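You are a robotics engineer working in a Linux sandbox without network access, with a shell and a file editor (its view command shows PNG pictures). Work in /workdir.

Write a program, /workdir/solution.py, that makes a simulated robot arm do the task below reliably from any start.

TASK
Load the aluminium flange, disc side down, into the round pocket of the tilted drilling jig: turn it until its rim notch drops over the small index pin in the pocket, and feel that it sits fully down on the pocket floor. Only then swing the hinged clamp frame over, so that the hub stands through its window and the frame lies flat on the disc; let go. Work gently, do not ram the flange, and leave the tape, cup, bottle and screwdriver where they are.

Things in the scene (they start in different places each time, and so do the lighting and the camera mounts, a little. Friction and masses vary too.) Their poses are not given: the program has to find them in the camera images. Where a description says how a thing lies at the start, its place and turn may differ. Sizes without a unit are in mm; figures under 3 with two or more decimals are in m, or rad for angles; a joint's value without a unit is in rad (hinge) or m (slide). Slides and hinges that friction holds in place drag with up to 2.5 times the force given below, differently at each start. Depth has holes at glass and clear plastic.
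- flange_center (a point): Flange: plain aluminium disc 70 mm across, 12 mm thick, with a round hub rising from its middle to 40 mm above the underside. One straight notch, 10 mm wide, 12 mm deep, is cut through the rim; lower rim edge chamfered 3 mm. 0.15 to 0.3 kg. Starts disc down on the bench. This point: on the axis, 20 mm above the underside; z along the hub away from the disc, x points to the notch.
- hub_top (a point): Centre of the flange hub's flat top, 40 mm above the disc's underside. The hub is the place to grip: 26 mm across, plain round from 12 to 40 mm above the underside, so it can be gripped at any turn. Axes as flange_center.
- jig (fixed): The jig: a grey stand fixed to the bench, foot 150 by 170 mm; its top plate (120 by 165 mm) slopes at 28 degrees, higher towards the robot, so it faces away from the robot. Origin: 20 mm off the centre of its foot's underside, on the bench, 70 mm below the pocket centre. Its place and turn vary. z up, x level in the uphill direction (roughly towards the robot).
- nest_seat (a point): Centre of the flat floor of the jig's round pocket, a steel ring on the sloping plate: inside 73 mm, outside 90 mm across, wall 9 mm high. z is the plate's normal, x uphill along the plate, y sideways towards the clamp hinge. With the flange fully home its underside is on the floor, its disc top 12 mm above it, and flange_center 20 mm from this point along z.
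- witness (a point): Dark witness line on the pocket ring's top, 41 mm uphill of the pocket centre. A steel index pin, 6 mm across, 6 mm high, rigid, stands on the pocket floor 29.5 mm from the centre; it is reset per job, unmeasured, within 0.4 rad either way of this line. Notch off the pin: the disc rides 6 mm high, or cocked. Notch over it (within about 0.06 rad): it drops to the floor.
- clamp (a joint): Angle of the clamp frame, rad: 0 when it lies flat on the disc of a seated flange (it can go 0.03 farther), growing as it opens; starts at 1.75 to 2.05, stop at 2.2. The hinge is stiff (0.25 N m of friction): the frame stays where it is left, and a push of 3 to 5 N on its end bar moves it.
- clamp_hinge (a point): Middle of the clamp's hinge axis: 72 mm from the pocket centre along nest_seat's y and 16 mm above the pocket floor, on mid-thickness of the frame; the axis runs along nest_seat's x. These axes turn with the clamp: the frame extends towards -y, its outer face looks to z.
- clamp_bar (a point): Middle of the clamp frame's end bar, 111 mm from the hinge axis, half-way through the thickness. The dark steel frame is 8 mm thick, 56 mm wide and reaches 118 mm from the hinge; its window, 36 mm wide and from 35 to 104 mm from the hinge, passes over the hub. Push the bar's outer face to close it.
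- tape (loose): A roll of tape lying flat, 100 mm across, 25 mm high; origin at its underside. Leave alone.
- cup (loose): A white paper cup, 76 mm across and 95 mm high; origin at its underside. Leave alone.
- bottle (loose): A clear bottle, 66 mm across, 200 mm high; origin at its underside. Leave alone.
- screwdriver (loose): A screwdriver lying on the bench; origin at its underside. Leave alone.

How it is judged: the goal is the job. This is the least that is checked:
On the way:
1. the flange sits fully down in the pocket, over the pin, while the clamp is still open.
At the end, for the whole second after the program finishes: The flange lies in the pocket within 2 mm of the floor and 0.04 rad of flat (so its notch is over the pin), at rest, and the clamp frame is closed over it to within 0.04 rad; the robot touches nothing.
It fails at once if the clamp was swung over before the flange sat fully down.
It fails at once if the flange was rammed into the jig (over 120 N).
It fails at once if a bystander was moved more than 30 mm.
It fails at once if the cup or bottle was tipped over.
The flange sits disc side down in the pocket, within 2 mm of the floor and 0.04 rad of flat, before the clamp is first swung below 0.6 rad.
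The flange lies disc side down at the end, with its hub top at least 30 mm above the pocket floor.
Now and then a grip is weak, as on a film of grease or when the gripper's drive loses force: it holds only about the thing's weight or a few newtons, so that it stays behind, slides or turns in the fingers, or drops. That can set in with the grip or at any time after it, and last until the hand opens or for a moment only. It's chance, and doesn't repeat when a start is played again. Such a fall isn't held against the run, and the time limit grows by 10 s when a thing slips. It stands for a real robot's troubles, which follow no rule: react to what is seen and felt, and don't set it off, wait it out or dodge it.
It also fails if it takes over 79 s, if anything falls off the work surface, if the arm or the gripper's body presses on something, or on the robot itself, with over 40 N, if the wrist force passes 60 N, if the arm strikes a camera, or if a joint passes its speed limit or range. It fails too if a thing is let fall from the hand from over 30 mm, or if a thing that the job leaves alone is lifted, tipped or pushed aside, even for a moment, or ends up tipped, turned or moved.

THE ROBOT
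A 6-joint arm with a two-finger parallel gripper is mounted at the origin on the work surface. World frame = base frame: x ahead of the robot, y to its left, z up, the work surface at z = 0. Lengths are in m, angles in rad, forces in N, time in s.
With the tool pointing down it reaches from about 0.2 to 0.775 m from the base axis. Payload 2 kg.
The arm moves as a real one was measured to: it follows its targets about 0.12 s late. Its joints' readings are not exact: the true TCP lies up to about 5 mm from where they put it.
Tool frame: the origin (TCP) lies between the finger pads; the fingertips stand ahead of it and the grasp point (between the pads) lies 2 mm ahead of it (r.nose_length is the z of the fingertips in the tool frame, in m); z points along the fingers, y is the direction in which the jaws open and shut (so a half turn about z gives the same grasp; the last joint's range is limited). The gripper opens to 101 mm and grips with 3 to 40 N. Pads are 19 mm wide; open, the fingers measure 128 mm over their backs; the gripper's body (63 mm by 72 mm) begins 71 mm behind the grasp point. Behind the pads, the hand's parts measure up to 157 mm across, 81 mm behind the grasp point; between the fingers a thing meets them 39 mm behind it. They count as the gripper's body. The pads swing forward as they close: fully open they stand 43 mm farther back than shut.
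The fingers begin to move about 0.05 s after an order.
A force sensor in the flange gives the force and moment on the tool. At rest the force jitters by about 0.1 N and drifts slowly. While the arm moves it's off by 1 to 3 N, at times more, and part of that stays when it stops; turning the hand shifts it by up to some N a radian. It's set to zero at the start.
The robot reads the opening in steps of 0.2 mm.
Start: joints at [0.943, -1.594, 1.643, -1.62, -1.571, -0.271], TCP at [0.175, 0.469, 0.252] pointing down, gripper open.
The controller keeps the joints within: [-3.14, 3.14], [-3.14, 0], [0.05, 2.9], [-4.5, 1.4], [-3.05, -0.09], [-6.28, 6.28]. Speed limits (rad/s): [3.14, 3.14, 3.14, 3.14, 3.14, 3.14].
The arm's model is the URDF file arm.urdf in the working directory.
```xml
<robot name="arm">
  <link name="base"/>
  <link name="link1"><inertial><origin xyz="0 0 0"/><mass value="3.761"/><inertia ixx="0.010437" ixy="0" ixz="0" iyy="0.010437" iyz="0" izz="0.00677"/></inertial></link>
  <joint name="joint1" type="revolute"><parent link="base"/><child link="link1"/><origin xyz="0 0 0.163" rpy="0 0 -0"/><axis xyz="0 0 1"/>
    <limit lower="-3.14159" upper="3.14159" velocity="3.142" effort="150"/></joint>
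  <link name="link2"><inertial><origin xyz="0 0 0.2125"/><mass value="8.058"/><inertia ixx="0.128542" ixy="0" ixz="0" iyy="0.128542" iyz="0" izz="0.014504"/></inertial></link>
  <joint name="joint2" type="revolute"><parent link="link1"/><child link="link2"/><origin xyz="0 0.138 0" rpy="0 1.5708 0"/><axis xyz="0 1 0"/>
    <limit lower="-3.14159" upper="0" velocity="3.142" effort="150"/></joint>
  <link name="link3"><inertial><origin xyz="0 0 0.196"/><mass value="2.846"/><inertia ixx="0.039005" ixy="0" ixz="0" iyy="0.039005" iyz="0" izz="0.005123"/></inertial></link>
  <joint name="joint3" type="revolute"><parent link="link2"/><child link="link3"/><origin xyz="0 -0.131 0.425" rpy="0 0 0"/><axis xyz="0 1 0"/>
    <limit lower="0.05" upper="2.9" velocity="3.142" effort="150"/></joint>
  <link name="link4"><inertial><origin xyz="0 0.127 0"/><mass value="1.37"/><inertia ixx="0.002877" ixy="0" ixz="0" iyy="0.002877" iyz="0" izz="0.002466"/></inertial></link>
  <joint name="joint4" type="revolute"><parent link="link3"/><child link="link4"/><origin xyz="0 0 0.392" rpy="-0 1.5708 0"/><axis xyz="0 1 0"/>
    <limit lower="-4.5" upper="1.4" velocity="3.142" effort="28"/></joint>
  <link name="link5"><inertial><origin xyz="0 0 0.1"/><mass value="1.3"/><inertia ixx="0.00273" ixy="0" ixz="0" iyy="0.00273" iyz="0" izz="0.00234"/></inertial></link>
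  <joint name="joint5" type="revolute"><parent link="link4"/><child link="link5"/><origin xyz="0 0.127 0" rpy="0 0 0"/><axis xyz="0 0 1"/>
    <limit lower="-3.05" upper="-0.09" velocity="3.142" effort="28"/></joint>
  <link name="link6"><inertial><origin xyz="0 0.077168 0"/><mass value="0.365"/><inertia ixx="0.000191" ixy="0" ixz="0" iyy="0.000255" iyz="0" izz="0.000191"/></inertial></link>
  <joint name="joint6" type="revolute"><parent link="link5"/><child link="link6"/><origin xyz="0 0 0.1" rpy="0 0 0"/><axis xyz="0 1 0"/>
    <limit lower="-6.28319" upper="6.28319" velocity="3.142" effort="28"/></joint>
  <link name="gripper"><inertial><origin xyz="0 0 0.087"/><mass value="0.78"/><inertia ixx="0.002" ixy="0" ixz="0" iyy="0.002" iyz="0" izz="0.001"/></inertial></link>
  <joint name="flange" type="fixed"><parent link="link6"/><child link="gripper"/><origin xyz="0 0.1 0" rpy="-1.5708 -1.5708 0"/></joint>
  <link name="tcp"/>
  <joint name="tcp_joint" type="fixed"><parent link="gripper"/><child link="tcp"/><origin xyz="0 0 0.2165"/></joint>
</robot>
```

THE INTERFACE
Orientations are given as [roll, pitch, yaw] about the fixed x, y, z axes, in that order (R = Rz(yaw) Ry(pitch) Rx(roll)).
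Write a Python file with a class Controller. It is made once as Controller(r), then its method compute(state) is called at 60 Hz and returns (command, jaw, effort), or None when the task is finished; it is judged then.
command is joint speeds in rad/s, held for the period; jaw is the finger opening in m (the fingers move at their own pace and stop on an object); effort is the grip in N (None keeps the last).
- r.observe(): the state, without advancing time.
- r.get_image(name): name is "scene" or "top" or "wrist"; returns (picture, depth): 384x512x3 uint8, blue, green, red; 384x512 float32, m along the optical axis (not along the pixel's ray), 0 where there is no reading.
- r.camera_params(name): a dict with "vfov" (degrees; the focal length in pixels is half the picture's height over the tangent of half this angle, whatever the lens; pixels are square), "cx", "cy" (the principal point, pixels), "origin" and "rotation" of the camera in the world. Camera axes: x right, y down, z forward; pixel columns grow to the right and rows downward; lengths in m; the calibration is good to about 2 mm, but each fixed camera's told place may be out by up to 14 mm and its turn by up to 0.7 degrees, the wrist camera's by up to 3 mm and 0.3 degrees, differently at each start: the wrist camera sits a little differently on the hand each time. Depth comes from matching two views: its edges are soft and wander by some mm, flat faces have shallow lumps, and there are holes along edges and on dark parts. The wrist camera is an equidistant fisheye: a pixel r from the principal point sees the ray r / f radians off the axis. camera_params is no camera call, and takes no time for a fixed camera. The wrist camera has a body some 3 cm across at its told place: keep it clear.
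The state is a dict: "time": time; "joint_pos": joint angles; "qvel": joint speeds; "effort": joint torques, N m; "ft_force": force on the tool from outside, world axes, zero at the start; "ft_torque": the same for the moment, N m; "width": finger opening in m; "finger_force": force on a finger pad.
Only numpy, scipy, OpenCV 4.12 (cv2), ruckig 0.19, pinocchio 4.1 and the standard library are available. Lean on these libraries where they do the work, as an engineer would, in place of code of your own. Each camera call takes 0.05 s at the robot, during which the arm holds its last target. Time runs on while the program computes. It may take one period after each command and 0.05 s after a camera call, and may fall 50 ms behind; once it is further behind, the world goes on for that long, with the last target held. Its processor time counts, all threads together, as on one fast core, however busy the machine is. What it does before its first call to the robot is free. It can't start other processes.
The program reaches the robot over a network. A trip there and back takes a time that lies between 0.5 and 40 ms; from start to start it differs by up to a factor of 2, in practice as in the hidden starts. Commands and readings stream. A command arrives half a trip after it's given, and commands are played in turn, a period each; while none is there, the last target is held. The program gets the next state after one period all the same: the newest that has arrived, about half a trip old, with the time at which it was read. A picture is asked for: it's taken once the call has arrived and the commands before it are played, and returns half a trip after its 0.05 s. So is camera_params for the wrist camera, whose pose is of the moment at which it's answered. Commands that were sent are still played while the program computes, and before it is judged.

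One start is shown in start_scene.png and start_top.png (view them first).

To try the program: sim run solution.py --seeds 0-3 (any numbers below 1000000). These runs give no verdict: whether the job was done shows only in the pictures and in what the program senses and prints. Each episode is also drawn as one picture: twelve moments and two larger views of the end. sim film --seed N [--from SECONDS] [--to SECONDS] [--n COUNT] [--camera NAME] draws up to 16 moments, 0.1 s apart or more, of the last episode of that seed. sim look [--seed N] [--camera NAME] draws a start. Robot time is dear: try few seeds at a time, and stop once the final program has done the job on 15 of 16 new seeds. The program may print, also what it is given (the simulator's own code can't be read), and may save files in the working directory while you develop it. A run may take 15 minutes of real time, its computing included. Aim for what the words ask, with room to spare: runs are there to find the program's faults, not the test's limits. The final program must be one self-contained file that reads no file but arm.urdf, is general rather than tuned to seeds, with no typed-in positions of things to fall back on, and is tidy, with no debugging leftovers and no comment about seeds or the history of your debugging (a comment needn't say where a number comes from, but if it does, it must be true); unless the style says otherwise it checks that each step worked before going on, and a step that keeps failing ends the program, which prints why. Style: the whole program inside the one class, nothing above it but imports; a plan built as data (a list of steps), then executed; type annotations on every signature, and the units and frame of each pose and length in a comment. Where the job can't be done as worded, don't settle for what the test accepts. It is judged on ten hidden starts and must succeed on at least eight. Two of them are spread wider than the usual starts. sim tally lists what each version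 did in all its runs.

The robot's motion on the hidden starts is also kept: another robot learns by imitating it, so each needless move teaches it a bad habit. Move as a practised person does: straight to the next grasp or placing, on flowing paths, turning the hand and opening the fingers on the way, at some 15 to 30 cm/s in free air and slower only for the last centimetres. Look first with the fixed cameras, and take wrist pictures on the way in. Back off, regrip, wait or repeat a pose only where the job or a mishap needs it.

View /workdir/start_scene.png

View /workdir/start_top.png

```bash
cd /workdir; ls -la; sim --help; sim run --help; sim look --help; sim film --help; nproc; python3 -V
```

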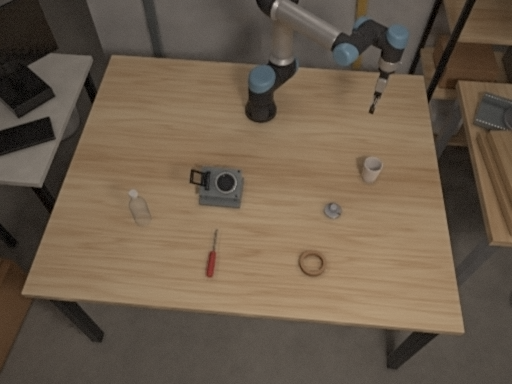

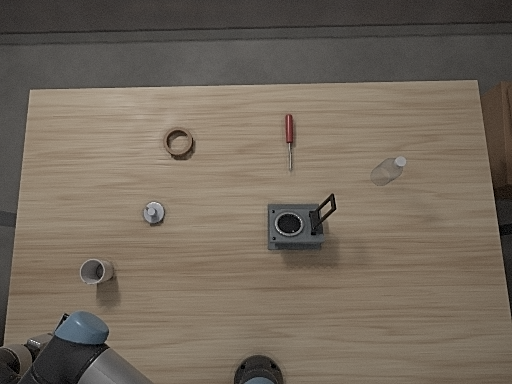

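```text
total 516
drwxr-xr-x  3 agent agent   4096 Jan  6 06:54 .
drwxr-xr-x 23 root  root    4096 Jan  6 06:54 ..
-rw-r--r--  1 agent agent   2854 Jan  1  1970 arm.urdf
drwxr-xr-x  2 agent agent   4096 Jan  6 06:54 pics
-rw-r--r--  1 agent agent 249764 Jan  1  1970 start_scene.png
-rw-r--r--  1 agent agent 258846 Jan  1  1970 start_top.png
usage: sim [-h] {run,look,film,tally} ...

positional arguments:
  {run,look,film,tally}

options:
  -h, --help            show this help message and exit
usage: sim run [-h] [--seeds SEEDS] [--film] program

positional arguments:
  program

options:
  -h, --help     show this help message and exit
  --seeds SEEDS
  --film
usage: sim look [-h] [--seed SEED] [--camera CAMERA]

options:
  -h, --help       show this help message and exit
  --seed SEED
  --camera CAMERA
usage: sim film [-h] [--seed SEED] [--from START] [--to STOP] [--n N]
                [--camera CAMERA]

options:
  -h, --help       show this help message and exit
  --seed SEED
  --from START
  --to STOP
  --n N
  --camera CAMERA
4
Python 3.13.15
```

```bash
cd /workdir; mkdir -p data dev; cat > dev/probe.py <<'E'
import numpy as np, pickle, time, os
class Controller:
    def __init__(s, r):
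        s.r=r
        print([a for a in dir(r) if not a.startswith('_')], r.nose_length)
        d={}
        st=r.observe(); print(st); d['state']=st
        for n in ('scene','top','wrist'):
            d[n]=(r.get_image(n), r.camera_params(n)); print(n,d[n][1], r.observe()['time'])
        k=len([f for f in os.listdir('/workdir/data') if f.startswith('probe')])
        pickle.dump(d,open(f'/workdir/data/probe{k}.pkl','wb'))
    def compute(s, st): return None
E
sim run dev/probe.py --seeds 0-1; ls data pics; sim tally
```

```text
seed 0: ran (1.46 s)
  peaks (forces smoothed over 0.04 s; joint_speed as a share of its limit): {'wrist_N': 0.02, 'joint_speed': 0.0}
  printed:
    ['Unreachable', 'camera_params', 'get_image', 'nose_length', 'observe'] 0.017
    {'time': 0.0, 'joint_pos': array([ 0.942696, -1.5939  ,  1.6434  , -1.6203  , -1.5708  , -0.271308]), 'qvel': array([ 0.00134771, -0.00104135, -0.0021316 , -0.00150351, -0.00193789,
            0.00027193]), 'effort': array([ 3.97129072e-03, -2.15819138e+01, -2.24985843e+01, -2.39321845e+00,
           -1.61568320e-03,  1.96863159e-03]), 'ft_force': array([0., 0., 0.]), 'ft_torque': array([-4.06850435e-05, -5.72451560e-04,  3.46281902e-04]), 'finger_force': 0.0, 'width': 0.100812}
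    scene {'vfov': 45.28872170300863, 'cx': 255.25191782716865, 'cy': 193.950813515046, 'origin': array([1.50599494, 0.09368939, 1.62633424]), 'rotation': array([-2.57330666, -0.01109826,  1.6641596 ])} 0.05
    top {'vfov': 53.82088624223419, 'cx': 255.43641846532515, 'cy': 187.66289242294528, 'origin': array([ 3.52050289e-01, -1.37172866e-06,  1.24802428e+00]), 'rotation': array([-2.94160688e+00,  2.79733757e-03, -1.60267408e+00])} 0.1083
    wrist {'vfov': 57.184062917873305, 'cx': 259.2523458523068, 'cy': 192.5685551958178, 'origin': array([0.22105546, 0.54663742, 0.40835476]), 'rotation': array([ 2.73934701e+00,  8.31541217e-04, -3.57838776e-01])} 0.1583
seed 1: ran (1.46 s)
  peaks (forces smoothed over 0.04 s; joint_speed as a share of its limit): {'wrist_N': 0.02, 'joint_speed': 0.0}
  printed:
    ['Unreachable', 'camera_params', 'get_image', 'nose_length', 'observe'] 0.017
    {'time': 0.0, 'joint_pos': array([ 0.942696, -1.5939  ,  1.6434  , -1.6203  , -1.5708  , -0.271296]), 'qvel': array([-0.00058393,  0.00032032, -0.00171961, -0.00045722,  0.00343726,
            0.00270921]), 'effort': array([ 5.03966393e-03, -2.15883743e+01, -2.24961460e+01, -2.39248679e+00,
            3.82850893e-03,  4.58585377e-03]), 'ft_force': array([0., 0., 0.]), 'ft_torque': array([0.00663504, 0.0044231 , 0.00250016]), 'finger_force': 0.0, 'width': 0.100812}
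    scene {'vfov': 45.28872170300863, 'cx': 255.25191782716865, 'cy': 193.950813515046, 'origin': array([1.51224928, 0.0746124 , 1.58029799]), 'rotation': array([-2.57087492, -0.00955519,  1.63867772])} 0.05
    top {'vfov': 53.82088624223419, 'cx': 255.43641846532515, 'cy': 187.66289242294528, 'origin': array([0.32465005, 0.01359105, 1.26273172]), 'rotation': array([-2.93323177,  0.01465236, -1.61132044])} 0.1
    wrist {'vfov': 57.184062917873305, 'cx': 259.2523458523068, 'cy': 192.5685551958178, 'origin': array([0.22105533, 0.5466371 , 0.40835247]), 'rotation': array([ 2.73934701e+00,  8.31541217e-04, -3.57838776e-01])} 0.1583
2 run
data:
probe0.pkl
probe1.pkl

pics:
version 1, dev/probe.py: 2 runs, on seeds 0-1; peak wrist force 0 N, highest fall 0 mm, largest shift of a thing to be left alone 0 mm
The program as it stands hasn't run.
```

```bash
cd /workdir; cat > dev/common.py <<'E'
import numpy as np, pickle, cv2
from scipy.spatial.transform import Rotation as Rot
def cloud(im,cp,fish=False):
    pic,dep=im; h,w=dep.shape; f=h/2/np.tan(np.radians(cp['vfov'])/2)
    u,v=np.meshgrid(np.arange(w)-cp['cx'],np.arange(h)-cp['cy'])
    x,y=u/f,v/f
    if fish:
        r=np.hypot(x,y); k=np.tan(r)/np.maximum(r,1e-9); x,y=x*k,y*k
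    P=np.dstack([x*dep,y*dep,dep]); R=Rot.from_euler('xyz',cp['rotation']).as_matrix()
    return P@R.T+cp['origin']
def hm(P,dep,lo=-.01,hi=.12):
    c=cv2.applyColorMap(np.clip((P[...,2]-lo)/(hi-lo)*255,0,255).astype('uint8'),cv2.COLORMAP_TURBO); c[dep==0]=0; return c
E
cat > dev/v.py <<'E'
from common import *
for k in (0,1):
  d=pickle.load(open(f'../data/probe{k}.pkl','rb'))
  rows=[]
  for n in ('scene','top','wrist'):
    P=cloud(*d[n],n=='wrist'); rows.append(np.vstack([d[n][0][0],hm(P,d[n][0][1])]))
  cv2.imwrite(f'../pics/p{k}.png',np.hstack(rows))
  P=cloud(*d['top']); cv2.imwrite(f'../pics/t{k}.png',cv2.resize(np.vstack([d['top'][0][0][90:330,50:450],hm(P,d['top'][0][1])[90:330,50:450]]),None,fx=3,fy=3,interpolation=cv2.INTER_CUBIC))
E
cd dev; python3 v.py
```

View /workdir/pics/p0.png

View /workdir/pics/t1.png

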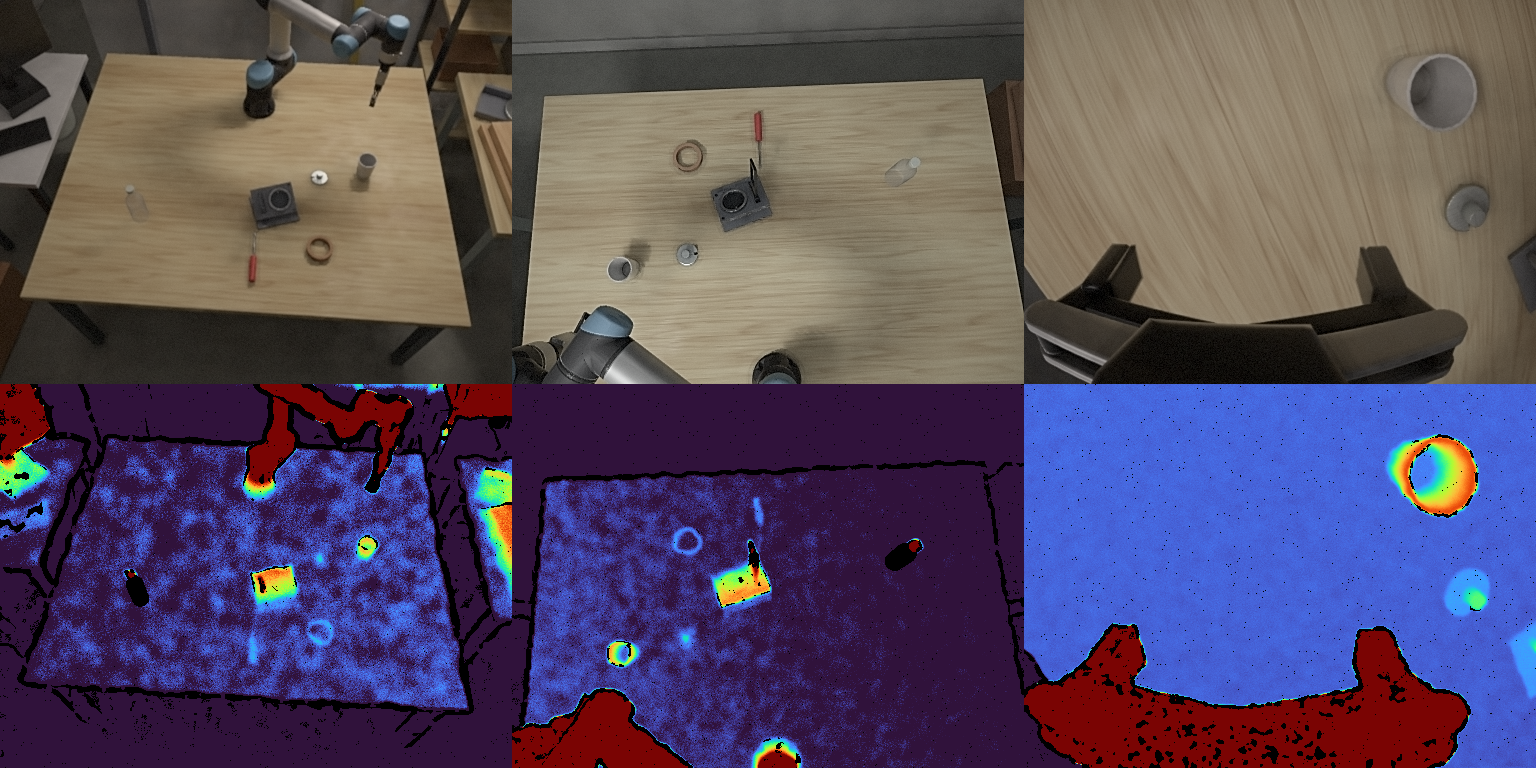

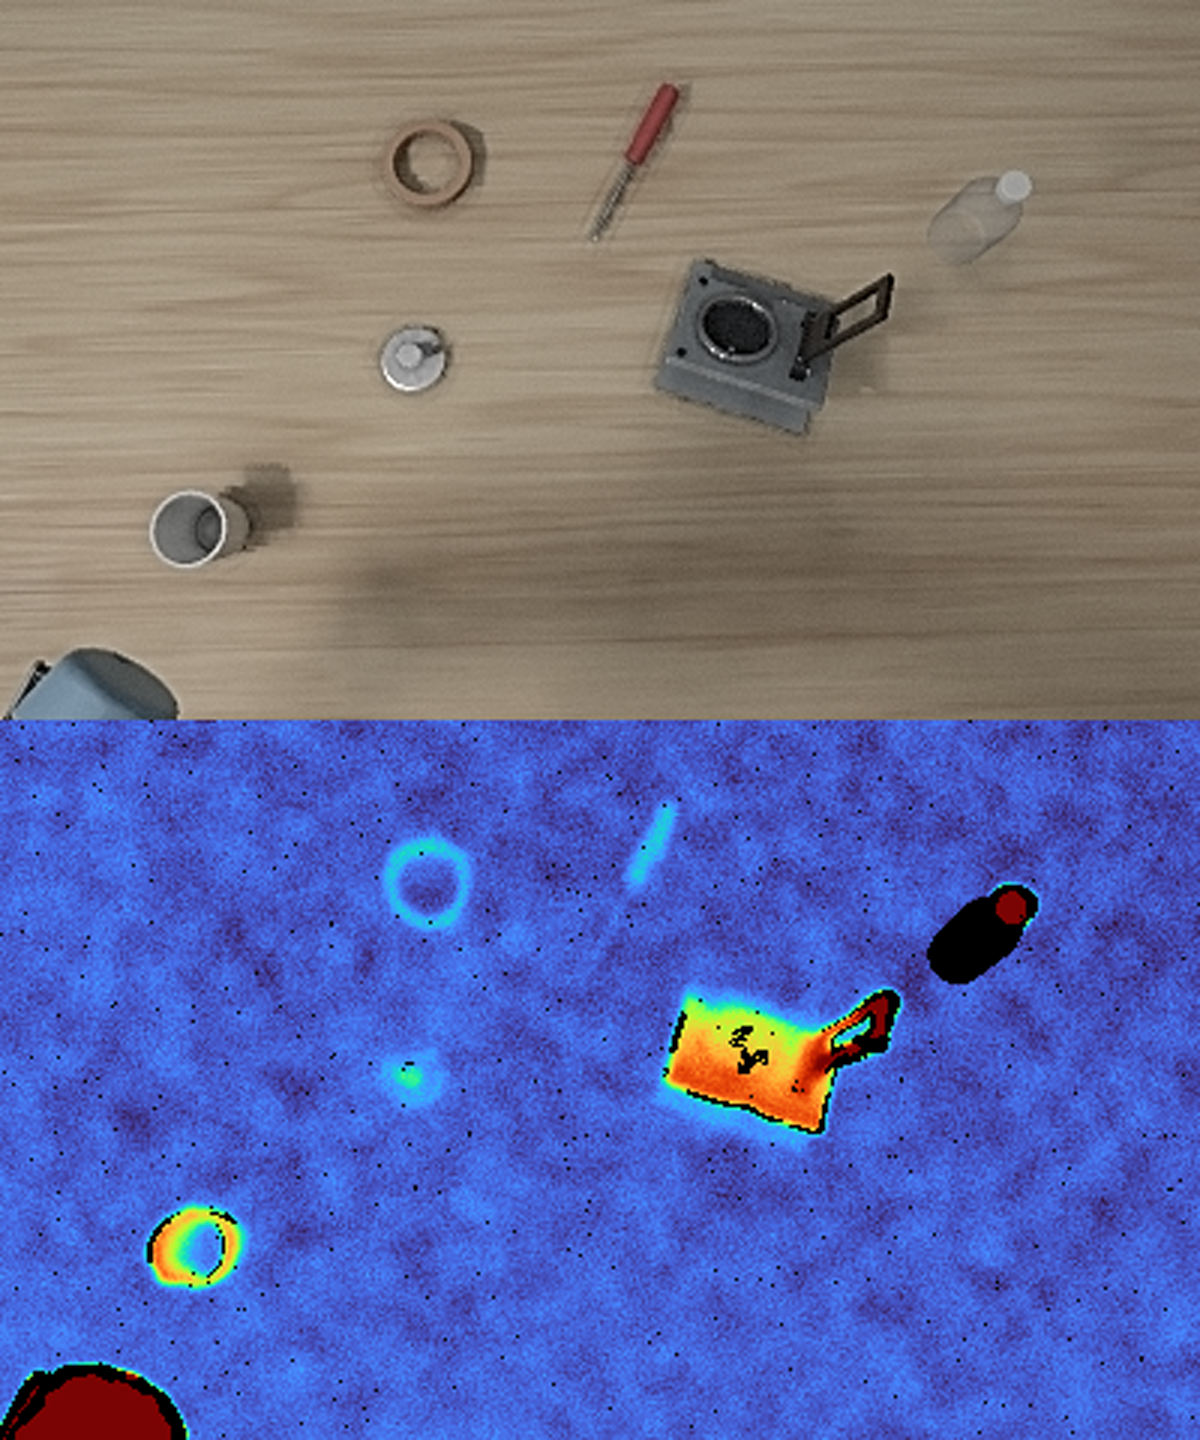

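```bash
cd /workdir; for s in 2 3 4 5 6 7 8 9 10 11 12 13; do sim look --seed $s --camera top; done; ls pics; sim tally
```

```text
picture: /workdir/pics/look_1.png
picture: /workdir/pics/look_2.png
picture: /workdir/pics/look_3.png
picture: /workdir/pics/look_4.png
picture: /workdir/pics/look_5.png
picture: /workdir/pics/look_6.png
picture: /workdir/pics/look_7.png
picture: /workdir/pics/look_8.png
picture: /workdir/pics/look_9.png
picture: /workdir/pics/look_10.png
picture: /workdir/pics/look_11.png
picture: /workdir/pics/look_12.png
look_1.png
look_10.png
look_11.png
look_12.png
look_2.png
look_3.png
look_4.png
look_5.png
look_6.png
look_7.png
look_8.png
look_9.png
p0.png
p1.png
t0.png
t1.png
version 1, dev/probe.py: 2 runs, on seeds 0-1; peak wrist force 0 N, highest fall 0 mm, largest shift of a thing to be left alone 0 mm
The program as it stands hasn't run.
```

```bash
cd /workdir; python3 -c "
import cv2,numpy as np
I=[cv2.imread(f'pics/look_{i}.png') for i in range(1,13)];print(I[0].shape)
I=[cv2.resize(i,(512,384)) for i in I]
cv2.imwrite('pics/m.png',np.vstack([np.hstack(I[i:i+3]) for i in range(0,12,3)]))"
```

View /workdir/pics/m.png

```text
(384, 512, 3)
```

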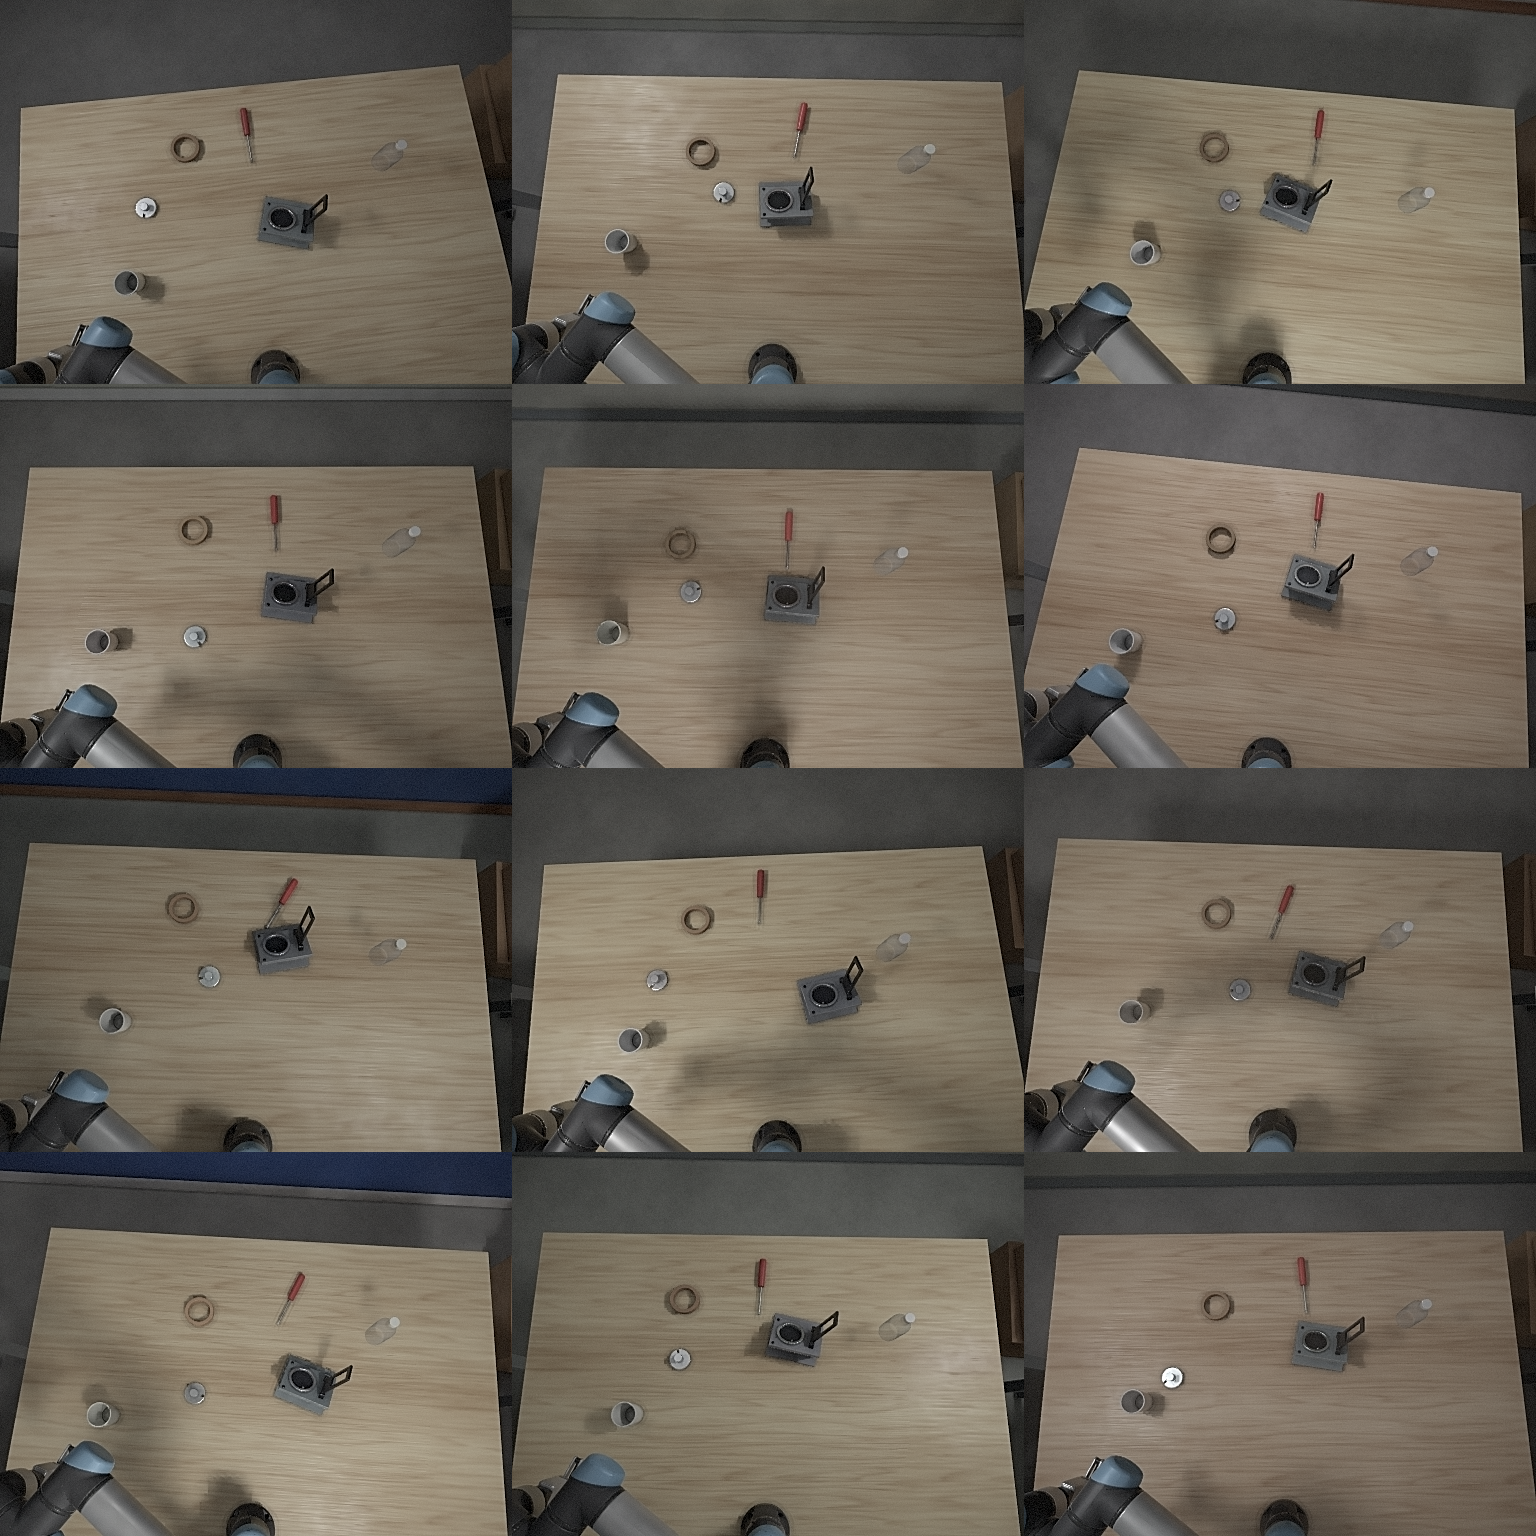

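```bash
cd /workdir/dev; cat > v2.py <<'E'
from common import *
import pinocchio as pin
np.set_printoptions(precision=4,suppress=True)
m=pin.buildModelFromUrdf('../arm.urdf');D=m.createData()
for k in (0,1):
  d=pickle.load(open(f'../data/probe{k}.pkl','rb'))
  pin.framesForwardKinematics(m,D,d['state']['joint_pos']);T=D.oMf[m.getFrameId('tcp')]
  cp=d['wrist'][1];C=pin.SE3(Rot.from_euler('xyz',cp['rotation']).as_matrix(),cp['origin'])
  print(T,T.inverse()*C)
  for n in ('scene','top','wrist'):
    P=cloud(*d[n],n=='wrist');ok=(d[n][0][1]>0)&(abs(P[...,2])<.03)&(P[...,0]>.05)&(P[...,0]<.8)&(abs(P[...,1])<.6)
    p=P[ok];A=np.c_[p[:,:2]-p[:,:2].mean(0),np.ones(len(p))];c=np.linalg.lstsq(A,p[:,2])[0];print(n,c,1.48*np.median(abs(A@c-p[:,2])))
  P=cloud(*d['wrist'],True);dep=d['wrist'][0][1];p=P[(dep>0)&(dep<.22)];p=(p-T.translation)@T.rotation
  for z in np.arange(-.12,0,.01):
    s=p[(p[:,2]>z)&(p[:,2]<z+.01)]
    if len(s)>10: print(round(z,3),np.percentile(s[:,0],[2,98]),np.percentile(s[:,1],[1,99]))
E
python3 v2.py; python3 -c "
import ruckig;print([a for a in dir(ruckig) if a[0]!='_'])"
```

```text
  R =
    0.349278     0.937019  4.25561e-06
    0.937019    -0.349278 -6.41353e-06
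-4.52321e-06   6.2277e-06           -1
  p = 0.174629 0.468505 0.251989
   R =
 -0.00103812    -0.920186    -0.391481
    0.999999 -0.000627289  -0.00117731
 0.000837774    -0.391481     0.920186
  p =  0.089426 0.0162141 -0.156364

scene [ 0.0014  0.0062 -0.0045] 0.006170973144861265
top [-0.0026  0.0113 -0.009 ] 0.00347713447406943
wrist [0.0031 0.003  0.0053] 0.001185380713940978
-0.11 [0.0126 0.0154] [-0.0362  0.031 ]
-0.1 [-0.0028  0.0151] [-0.0575  0.0549]
-0.09 [-0.0073  0.0149] [-0.0742  0.0731]
-0.08 [-0.0001  0.0129] [-0.0818  0.0788]
-0.07 [-0.0019  0.0093] [-0.0863  0.077 ]
-0.06 [-0.012   0.0113] [-0.0972  0.072 ]
-0.05 [-0.02    0.0112] [-0.0778  0.0692]
-0.04 [-0.0225  0.0109] [-0.0683  0.0649]
-0.03 [-0.0372  0.0092] [-0.088  0.075]
-0.02 [-0.0392  0.0034] [-0.1347  0.0842]
-0.01 [-0.065  -0.0035] [-0.0818  0.113 ]
  R =
    0.349267     0.937023  4.25563e-06
    0.937023    -0.349267 -6.41349e-06
-4.52324e-06  6.22764e-06           -1
  p = 0.174629 0.468505 0.251989
   R =
 -0.00105012    -0.920186    -0.391481
    0.999999 -0.000638331  -0.00118201
 0.000837774    -0.391481     0.920186
  p = 0.0894261 0.0162152 -0.156366

scene [-0.0053  0.0061  0.0192] 0.005676640701879423
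top [-0.0024  0.0022  0.0042] 0.003275303519173948
wrist [-0.0007  0.0019  0.0029] 0.0011861122652181652
-0.11 [0.0117 0.0145] [-0.0326  0.0338]
-0.1 [-0.007   0.0143] [-0.0556  0.057 ]
-0.09 [-0.0084  0.0141] [-0.072   0.0763]
-0.08 [0.0025 0.0121] [-0.0793  0.0819]
-0.07 [-0.0018  0.0086] [-0.0758  0.0806]
-0.06 [-0.0113  0.01  ] [-0.0889  0.0769]
-0.05 [-0.0165  0.01  ] [-0.0797  0.0774]
-0.04 [-0.021   0.0099] [-0.0786  0.0742]
-0.03 [-0.043  0.008] [-0.1014  0.0959]
-0.02 [-0.0852  0.0023] [-0.1575  0.1305]
-0.01 [-0.0509 -0.004 ] [-0.105   0.1032]
Traceback (most recent call last):
  File "<string>", line 2, in <module>
    import ruckig;print([a for a in dir(ruckig) if a[0]!='_'])
    ^^^^^^^^^^^^^
ImportError: libstdc++.so.6: cannot open shared object file: No such file or directory
```

```bash
cd /workdir/dev; cat > base.py <<'E'
import numpy as np, cv2, pinocchio as pin, ruckig, pickle, os, time
from scipy.spatial.transform import Rotation
from scipy import ndimage
DT=1/60
def rot(p): return pin.exp3(np.array([p[3],p[4],0.]))@pin.exp3(np.array([0,0,p[5]]))@np.diag([1.,-1,-1])
def cloud(im,cp,fish=False):
    pic,dep=im; h,w=dep.shape; f=h/2/np.tan(np.radians(cp['vfov'])/2)
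    u,v=np.meshgrid(np.arange(w)-cp['cx'],np.arange(h)-cp['cy'])
    x,y=u/f,v/f
    if fish:
        r=np.hypot(x,y); k=np.tan(r)/np.maximum(r,1e-9); x,y=x*k,y*k
    P=np.dstack([x*dep,y*dep,dep]); R=Rotation.from_euler('xyz',cp['rotation']).as_matrix()
    P=P@R.T+cp['origin']; P[dep==0]=np.nan; return P
def plane(p,tols):
    k=np.ones(len(p),bool)
    for t in tols:
        c=p[k].mean(0); n=np.linalg.eigh(np.cov(p[k].T))[1][:,0]; n*=np.sign(n[2]); k=abs((p-c)@n)<t
    return c,n,k
def coarse(im,cp):
    P=cloud(im,cp); ws=(P[...,0]>.15)&(P[...,0]<.8)&(abs(P[...,1])<.6)
    c,n,_=plane(P[ws&(abs(P[...,2])<.04)][::7],(.015,.008,.008)); H=(P-c)@n; P[...,2]=H
    lab,N=ndimage.label(ws&(H>.035)&(H<.11)); k=np.argmax(np.bincount(lab.ravel())[1:])+1
    c,n,i=plane(P[lab==k],(.015,.008,.006,.006)); 
    g=cv2.GaussianBlur(im[0].mean(2),(0,0),5); g[ndimage.distance_transform_edt(ndimage.binary_fill_holes(lab==k))<10]=255; v,u=np.unravel_index(g.argmin(),g.shape)
    seat=np.nanmean(P[v-5:v+6,u-5:u+6].reshape(-1,3),0)
    sat=cv2.cvtColor(im[0],cv2.COLOR_BGR2HSV)[...,1].astype('f4')
    s=cv2.GaussianBlur(np.nan_to_num(H),(0,0),4)*(cv2.GaussianBlur(sat,(0,0),4)<45)*ws*(ndimage.maximum_filter(np.nan_to_num(H),31)<.05)
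    v,u=np.unravel_index(s.argmax(),s.shape)
    return seat,n,np.nanmean(P[v-2:v+3,u-2:u+3].reshape(-1,3),0)
class Base:
    def __init__(s,r):
        s.r=r; s.m=pin.buildModelFromUrdf('/workdir/arm.urdf'); s.d=s.m.createData(); s.f=s.m.getFrameId('tcp')
        s.st=r.observe(); s.q=s.st['joint_pos'].copy(); T=s.fk(s.q)
        s.goal=np.r_[T.translation,0,0,np.arctan2(T.rotation[1,0],T.rotation[0,0])]; s.strokes=[]; s.t=0; s.jaw=.101; s.eff=30
        s.log=[]; s.shots=[]; s.g=s.run()
    def fk(s,q): pin.framesForwardKinematics(s.m,s.d,q); return s.d.oMf[s.f].copy()
    def move(s,g,v=.25,overlap=0):
        d=np.array(g)-s.goal; L=max(np.linalg.norm(d[:3])/v,np.linalg.norm(d[3:])/1.8,1e-3)
        i=ruckig.InputParameter(1); i.target_position=[L]; i.max_velocity=[1]; i.max_acceleration=[3]; i.max_jerk=[15]
        tr=ruckig.Trajectory(1); ruckig.Ruckig(1).calculate(i,tr); s.strokes.append((s.t,tr,d,L)); s.goal=np.array(g); e=s.t+tr.duration
        while s.t<e-overlap: yield
    def wait(s,T):
        for _ in range(int(T/DT)): yield
    def shot(s,tag,name='wrist'):
        a=s.r.observe(); im=s.r.get_image(name); b=s.r.observe(); cp=s.r.camera_params(name); c=s.r.observe()
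        s.shots.append(dict(tag=tag,name=name,im=im,cp=cp,a=a,b=b,c=c)); return im,cp
    def compute(s,st):
        s.st=st
        try: next(s.g)
        except StopIteration:
            k=len([f for f in os.listdir('/workdir/data') if f.startswith('exp')])
            pickle.dump((s.log,s.shots),open(f'/workdir/data/exp{k}.pkl','wb')); return None
        s.t+=DT; p=s.goal.copy()
        for t0,tr,d,L in s.strokes:
            if s.t-t0<tr.duration: p-=d*(1-tr.at_time(s.t-t0)[0][0]/L)
        T=pin.SE3(rot(p),p[:3]); q=s.q.copy()
        for _ in range(2):
            e=pin.log6(s.fk(q).inverse()*T).vector; q+=np.linalg.solve(pin.computeFrameJacobian(s.m,s.d,q,s.f),e)
        v=np.clip((q-s.q)/DT,-2.8,2.8); s.q=s.q+v*DT; s.log.append((st,p,s.q.copy()))
        return v,s.jaw,s.eff
E
cat > e1_tail.py <<'E'
class Controller(Base):
    def run(s):
        seat,n,fl=coarse(*s.shot('top','top')); s.shot('scene','scene'); print(seat,n,fl)
        sp=s.goal[5]; s.jaw=.055
        yield from s.move(np.r_[fl[:2],.13,0,0,sp],overlap=.6)
        s.shot('fast')
        yield from s.wait(.4)
        s.shot('slow')
        yield from s.wait(.6)
        P=cloud(*s.shot('hover'),True)
        k=(np.linalg.norm(P[...,:2]-fl[:2],axis=2)<.05)&(P[...,2]>.033)&(P[...,2]<.055); hub=np.median(P[k],0); print(hub)
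        yield from s.move(np.r_[hub[:2],.07,0,0,sp]); yield from s.wait(.3); s.shot('low')
        yield from s.move(np.r_[hub[:2],hub[2]-.006,0,0,sp],.1); yield from s.wait(.3); s.shot('at')
        s.jaw=0; yield from s.wait(1); s.shot('grip'); print(s.st)
        z=s.goal[2]
        yield from s.move(s.goal+[0,0,.005,0,0,0],.05); yield from s.wait(.3); f0=s.st['ft_force'].copy()
        while s.st['ft_force'][2]-f0[2]<6 and s.goal[2]>z-.006: s.goal[2]-=.006*DT; yield
        yield from s.wait(.6); print(s.st['ft_force']-f0, s.goal[2]-z)
        yield from s.move(s.goal+[0,0,.12,0,0,0],overlap=.4)
        yaw=np.arctan2(-n[1],-n[0])%(2*np.pi); y=np.array([-np.sin(yaw),np.cos(yaw),0]); tilt=-np.radians(28)*y; n=pin.exp3(tilt)[:,2]
        yield from s.move(np.r_[seat+.095*n-.07*y,tilt[:2],yaw+np.pi/4]); yield from s.wait(.4); s.shot('look')
        yield from s.move(np.r_[seat+.075*n-.045*y,tilt[:2],yaw+np.pi/4]); yield from s.wait(.4); s.shot('look2')
        yield from s.move(np.r_[seat+.065*n,tilt[:2],yaw+np.pi/4]); yield from s.wait(.4); s.shot('above')
E
cat base.py e1_tail.py > e1.py
python3 -c "
from base import *
for k in (0,1):
  d=pickle.load(open(f'../data/probe{k}.pkl','rb'));print(coarse(*d['top']))"; cd ..; sim run dev/e1.py --seeds 1-2
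```

```text
(array([0.54089244, 0.13705309, 0.06779844]), array([0.42151332, 0.14377419, 0.89535216]), array([0.37900078, 0.29217768, 0.03576598]))
(array([ 0.54956555, -0.12493609,  0.07088729]), array([ 0.39855795, -0.14253094,  0.90600027]), array([0.5345044 , 0.22209434, 0.03286851]))
seed 1: ran (15.24 s, 0.07 s of it while the program computed)
  peaks (forces smoothed over 0.04 s; joint_speed as a share of its limit): {'wrist_N': 10.97, 'joint_speed': 0.6}
  printed:
    [0.54063691 0.13309374 0.07137308] [0.42328882 0.13863281 0.89532537] [0.37885906 0.29122941 0.03879457]
    [0.39222481 0.27817514 0.04393981]
    {'time': 5.8917, 'joint_pos': array([ 0.3345  , -1.464648,  2.094564, -2.201616, -1.570848, -0.879516]), 'qvel': array([ 0.00124992,  0.00121712,  0.00310439, -0.00236627,  0.00140655,
           -0.00155589]), 'effort': array([-7.83701724e-02, -2.08727352e+01, -1.67854507e+01, -2.17809414e+00,
            6.66859551e-02, -1.35166993e-03]), 'ft_force': array([-1.05603639, -0.11732341,  5.93909994]), 'ft_torque': array([-0.1968127 ,  0.33786541, -0.00138927]), 'finger_force': 25.73132287410317, 'width': 0.024552}
    [-2.66988666 -1.10711884 13.54058113] -0.00020000000000015145
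seed 2: ran (15.67 s, 0.08 s of it while the program computed)
  peaks (forces smoothed over 0.04 s; joint_speed as a share of its limit): {'wrist_N': 9.14, 'joint_speed': 0.66}
  printed:
    [ 0.48847732 -0.06916077  0.06932204] [ 0.41396355 -0.09305479  0.9055247 ] [0.57878546 0.37360138 0.03776952]
    [0.57254605 0.36861965 0.04325875]
    {'time': 6.45, 'joint_pos': array([ 0.373968, -1.035888,  1.497576, -2.033196, -1.57074 , -0.84006 ]), 'qvel': array([-0.00269218,  0.0004091 ,  0.00235483, -0.00122111, -0.00097458,
            0.00201088]), 'effort': array([-2.01974447e-01, -4.12553210e+01, -1.91532431e+01, -2.17539275e+00,
           -7.28759060e-02, -1.90351678e-03]), 'ft_force': array([-0.49905157, -0.19166578,  3.60725209]), 'ft_torque': array([ 0.03080863,  0.08756612, -0.00490742]), 'finger_force': 27.699938735459, 'width': 0.024552}
    [-2.33443719 -1.91097711 10.41410025] -0.00050000000000016
seed 1 drawn, picture: /workdir/pics/film_4_1.png
seed 2 drawn, picture: /workdir/pics/film_4_2.png
2 run
```

```bash
cd /workdir/dev; cat > v3.py <<'E'
from common import *
import sys
for k in (0,1):
  log,shots=pickle.load(open(f'../data/exp{k}.pkl','rb'))
  S=[s for s in shots if s['name']=='wrist']
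  I=[s['im'][0] for s in S]
  cv2.imwrite(f'../pics/w{k}.png',np.vstack([np.hstack(I[i:i+3]) for i in (0,3,6)]))
  I=[hm(cloud(s['im'],s['cp'],True),s['im'][1],0,.14 if i>5 else .06) for i,s in enumerate(S)]
  cv2.imwrite(f'../pics/d{k}.png',np.vstack([np.hstack(I[i:i+3]) for i in (0,3,6)]))
  for s in S: print(s['tag'],[s[x]['time'] for x in 'abc'])
E
python3 v3.py
```

View /workdir/pics/w0.png

View /workdir/pics/d0.png

View /workdir/pics/w1.png

```text
fast [1.3, 1.3583, 1.3583]
slow [1.7583, 1.8083, 1.8083]
hover [2.4083, 2.4667, 2.4667]
low [3.5833, 3.6333, 3.6333]
at [4.8333, 4.8917, 4.8917]
grip [5.8917, 5.9417, 5.9417]
look [11.5917, 11.65, 11.65]
look2 [12.7, 12.75, 12.75]
above [13.8833, 13.9417, 13.9417]
fast [1.8583, 1.9083, 1.9083]
slow [2.3083, 2.3667, 2.3667]
hover [2.9667, 3.0167, 3.025]
low [4.1417, 4.1917, 4.1917]
at [5.3917, 5.45, 5.45]
grip [6.45, 6.5, 6.5083]
look [12.025, 12.075, 12.075]
look2 [13.125, 13.1833, 13.1833]
above [14.3167, 14.3667, 14.375]
```

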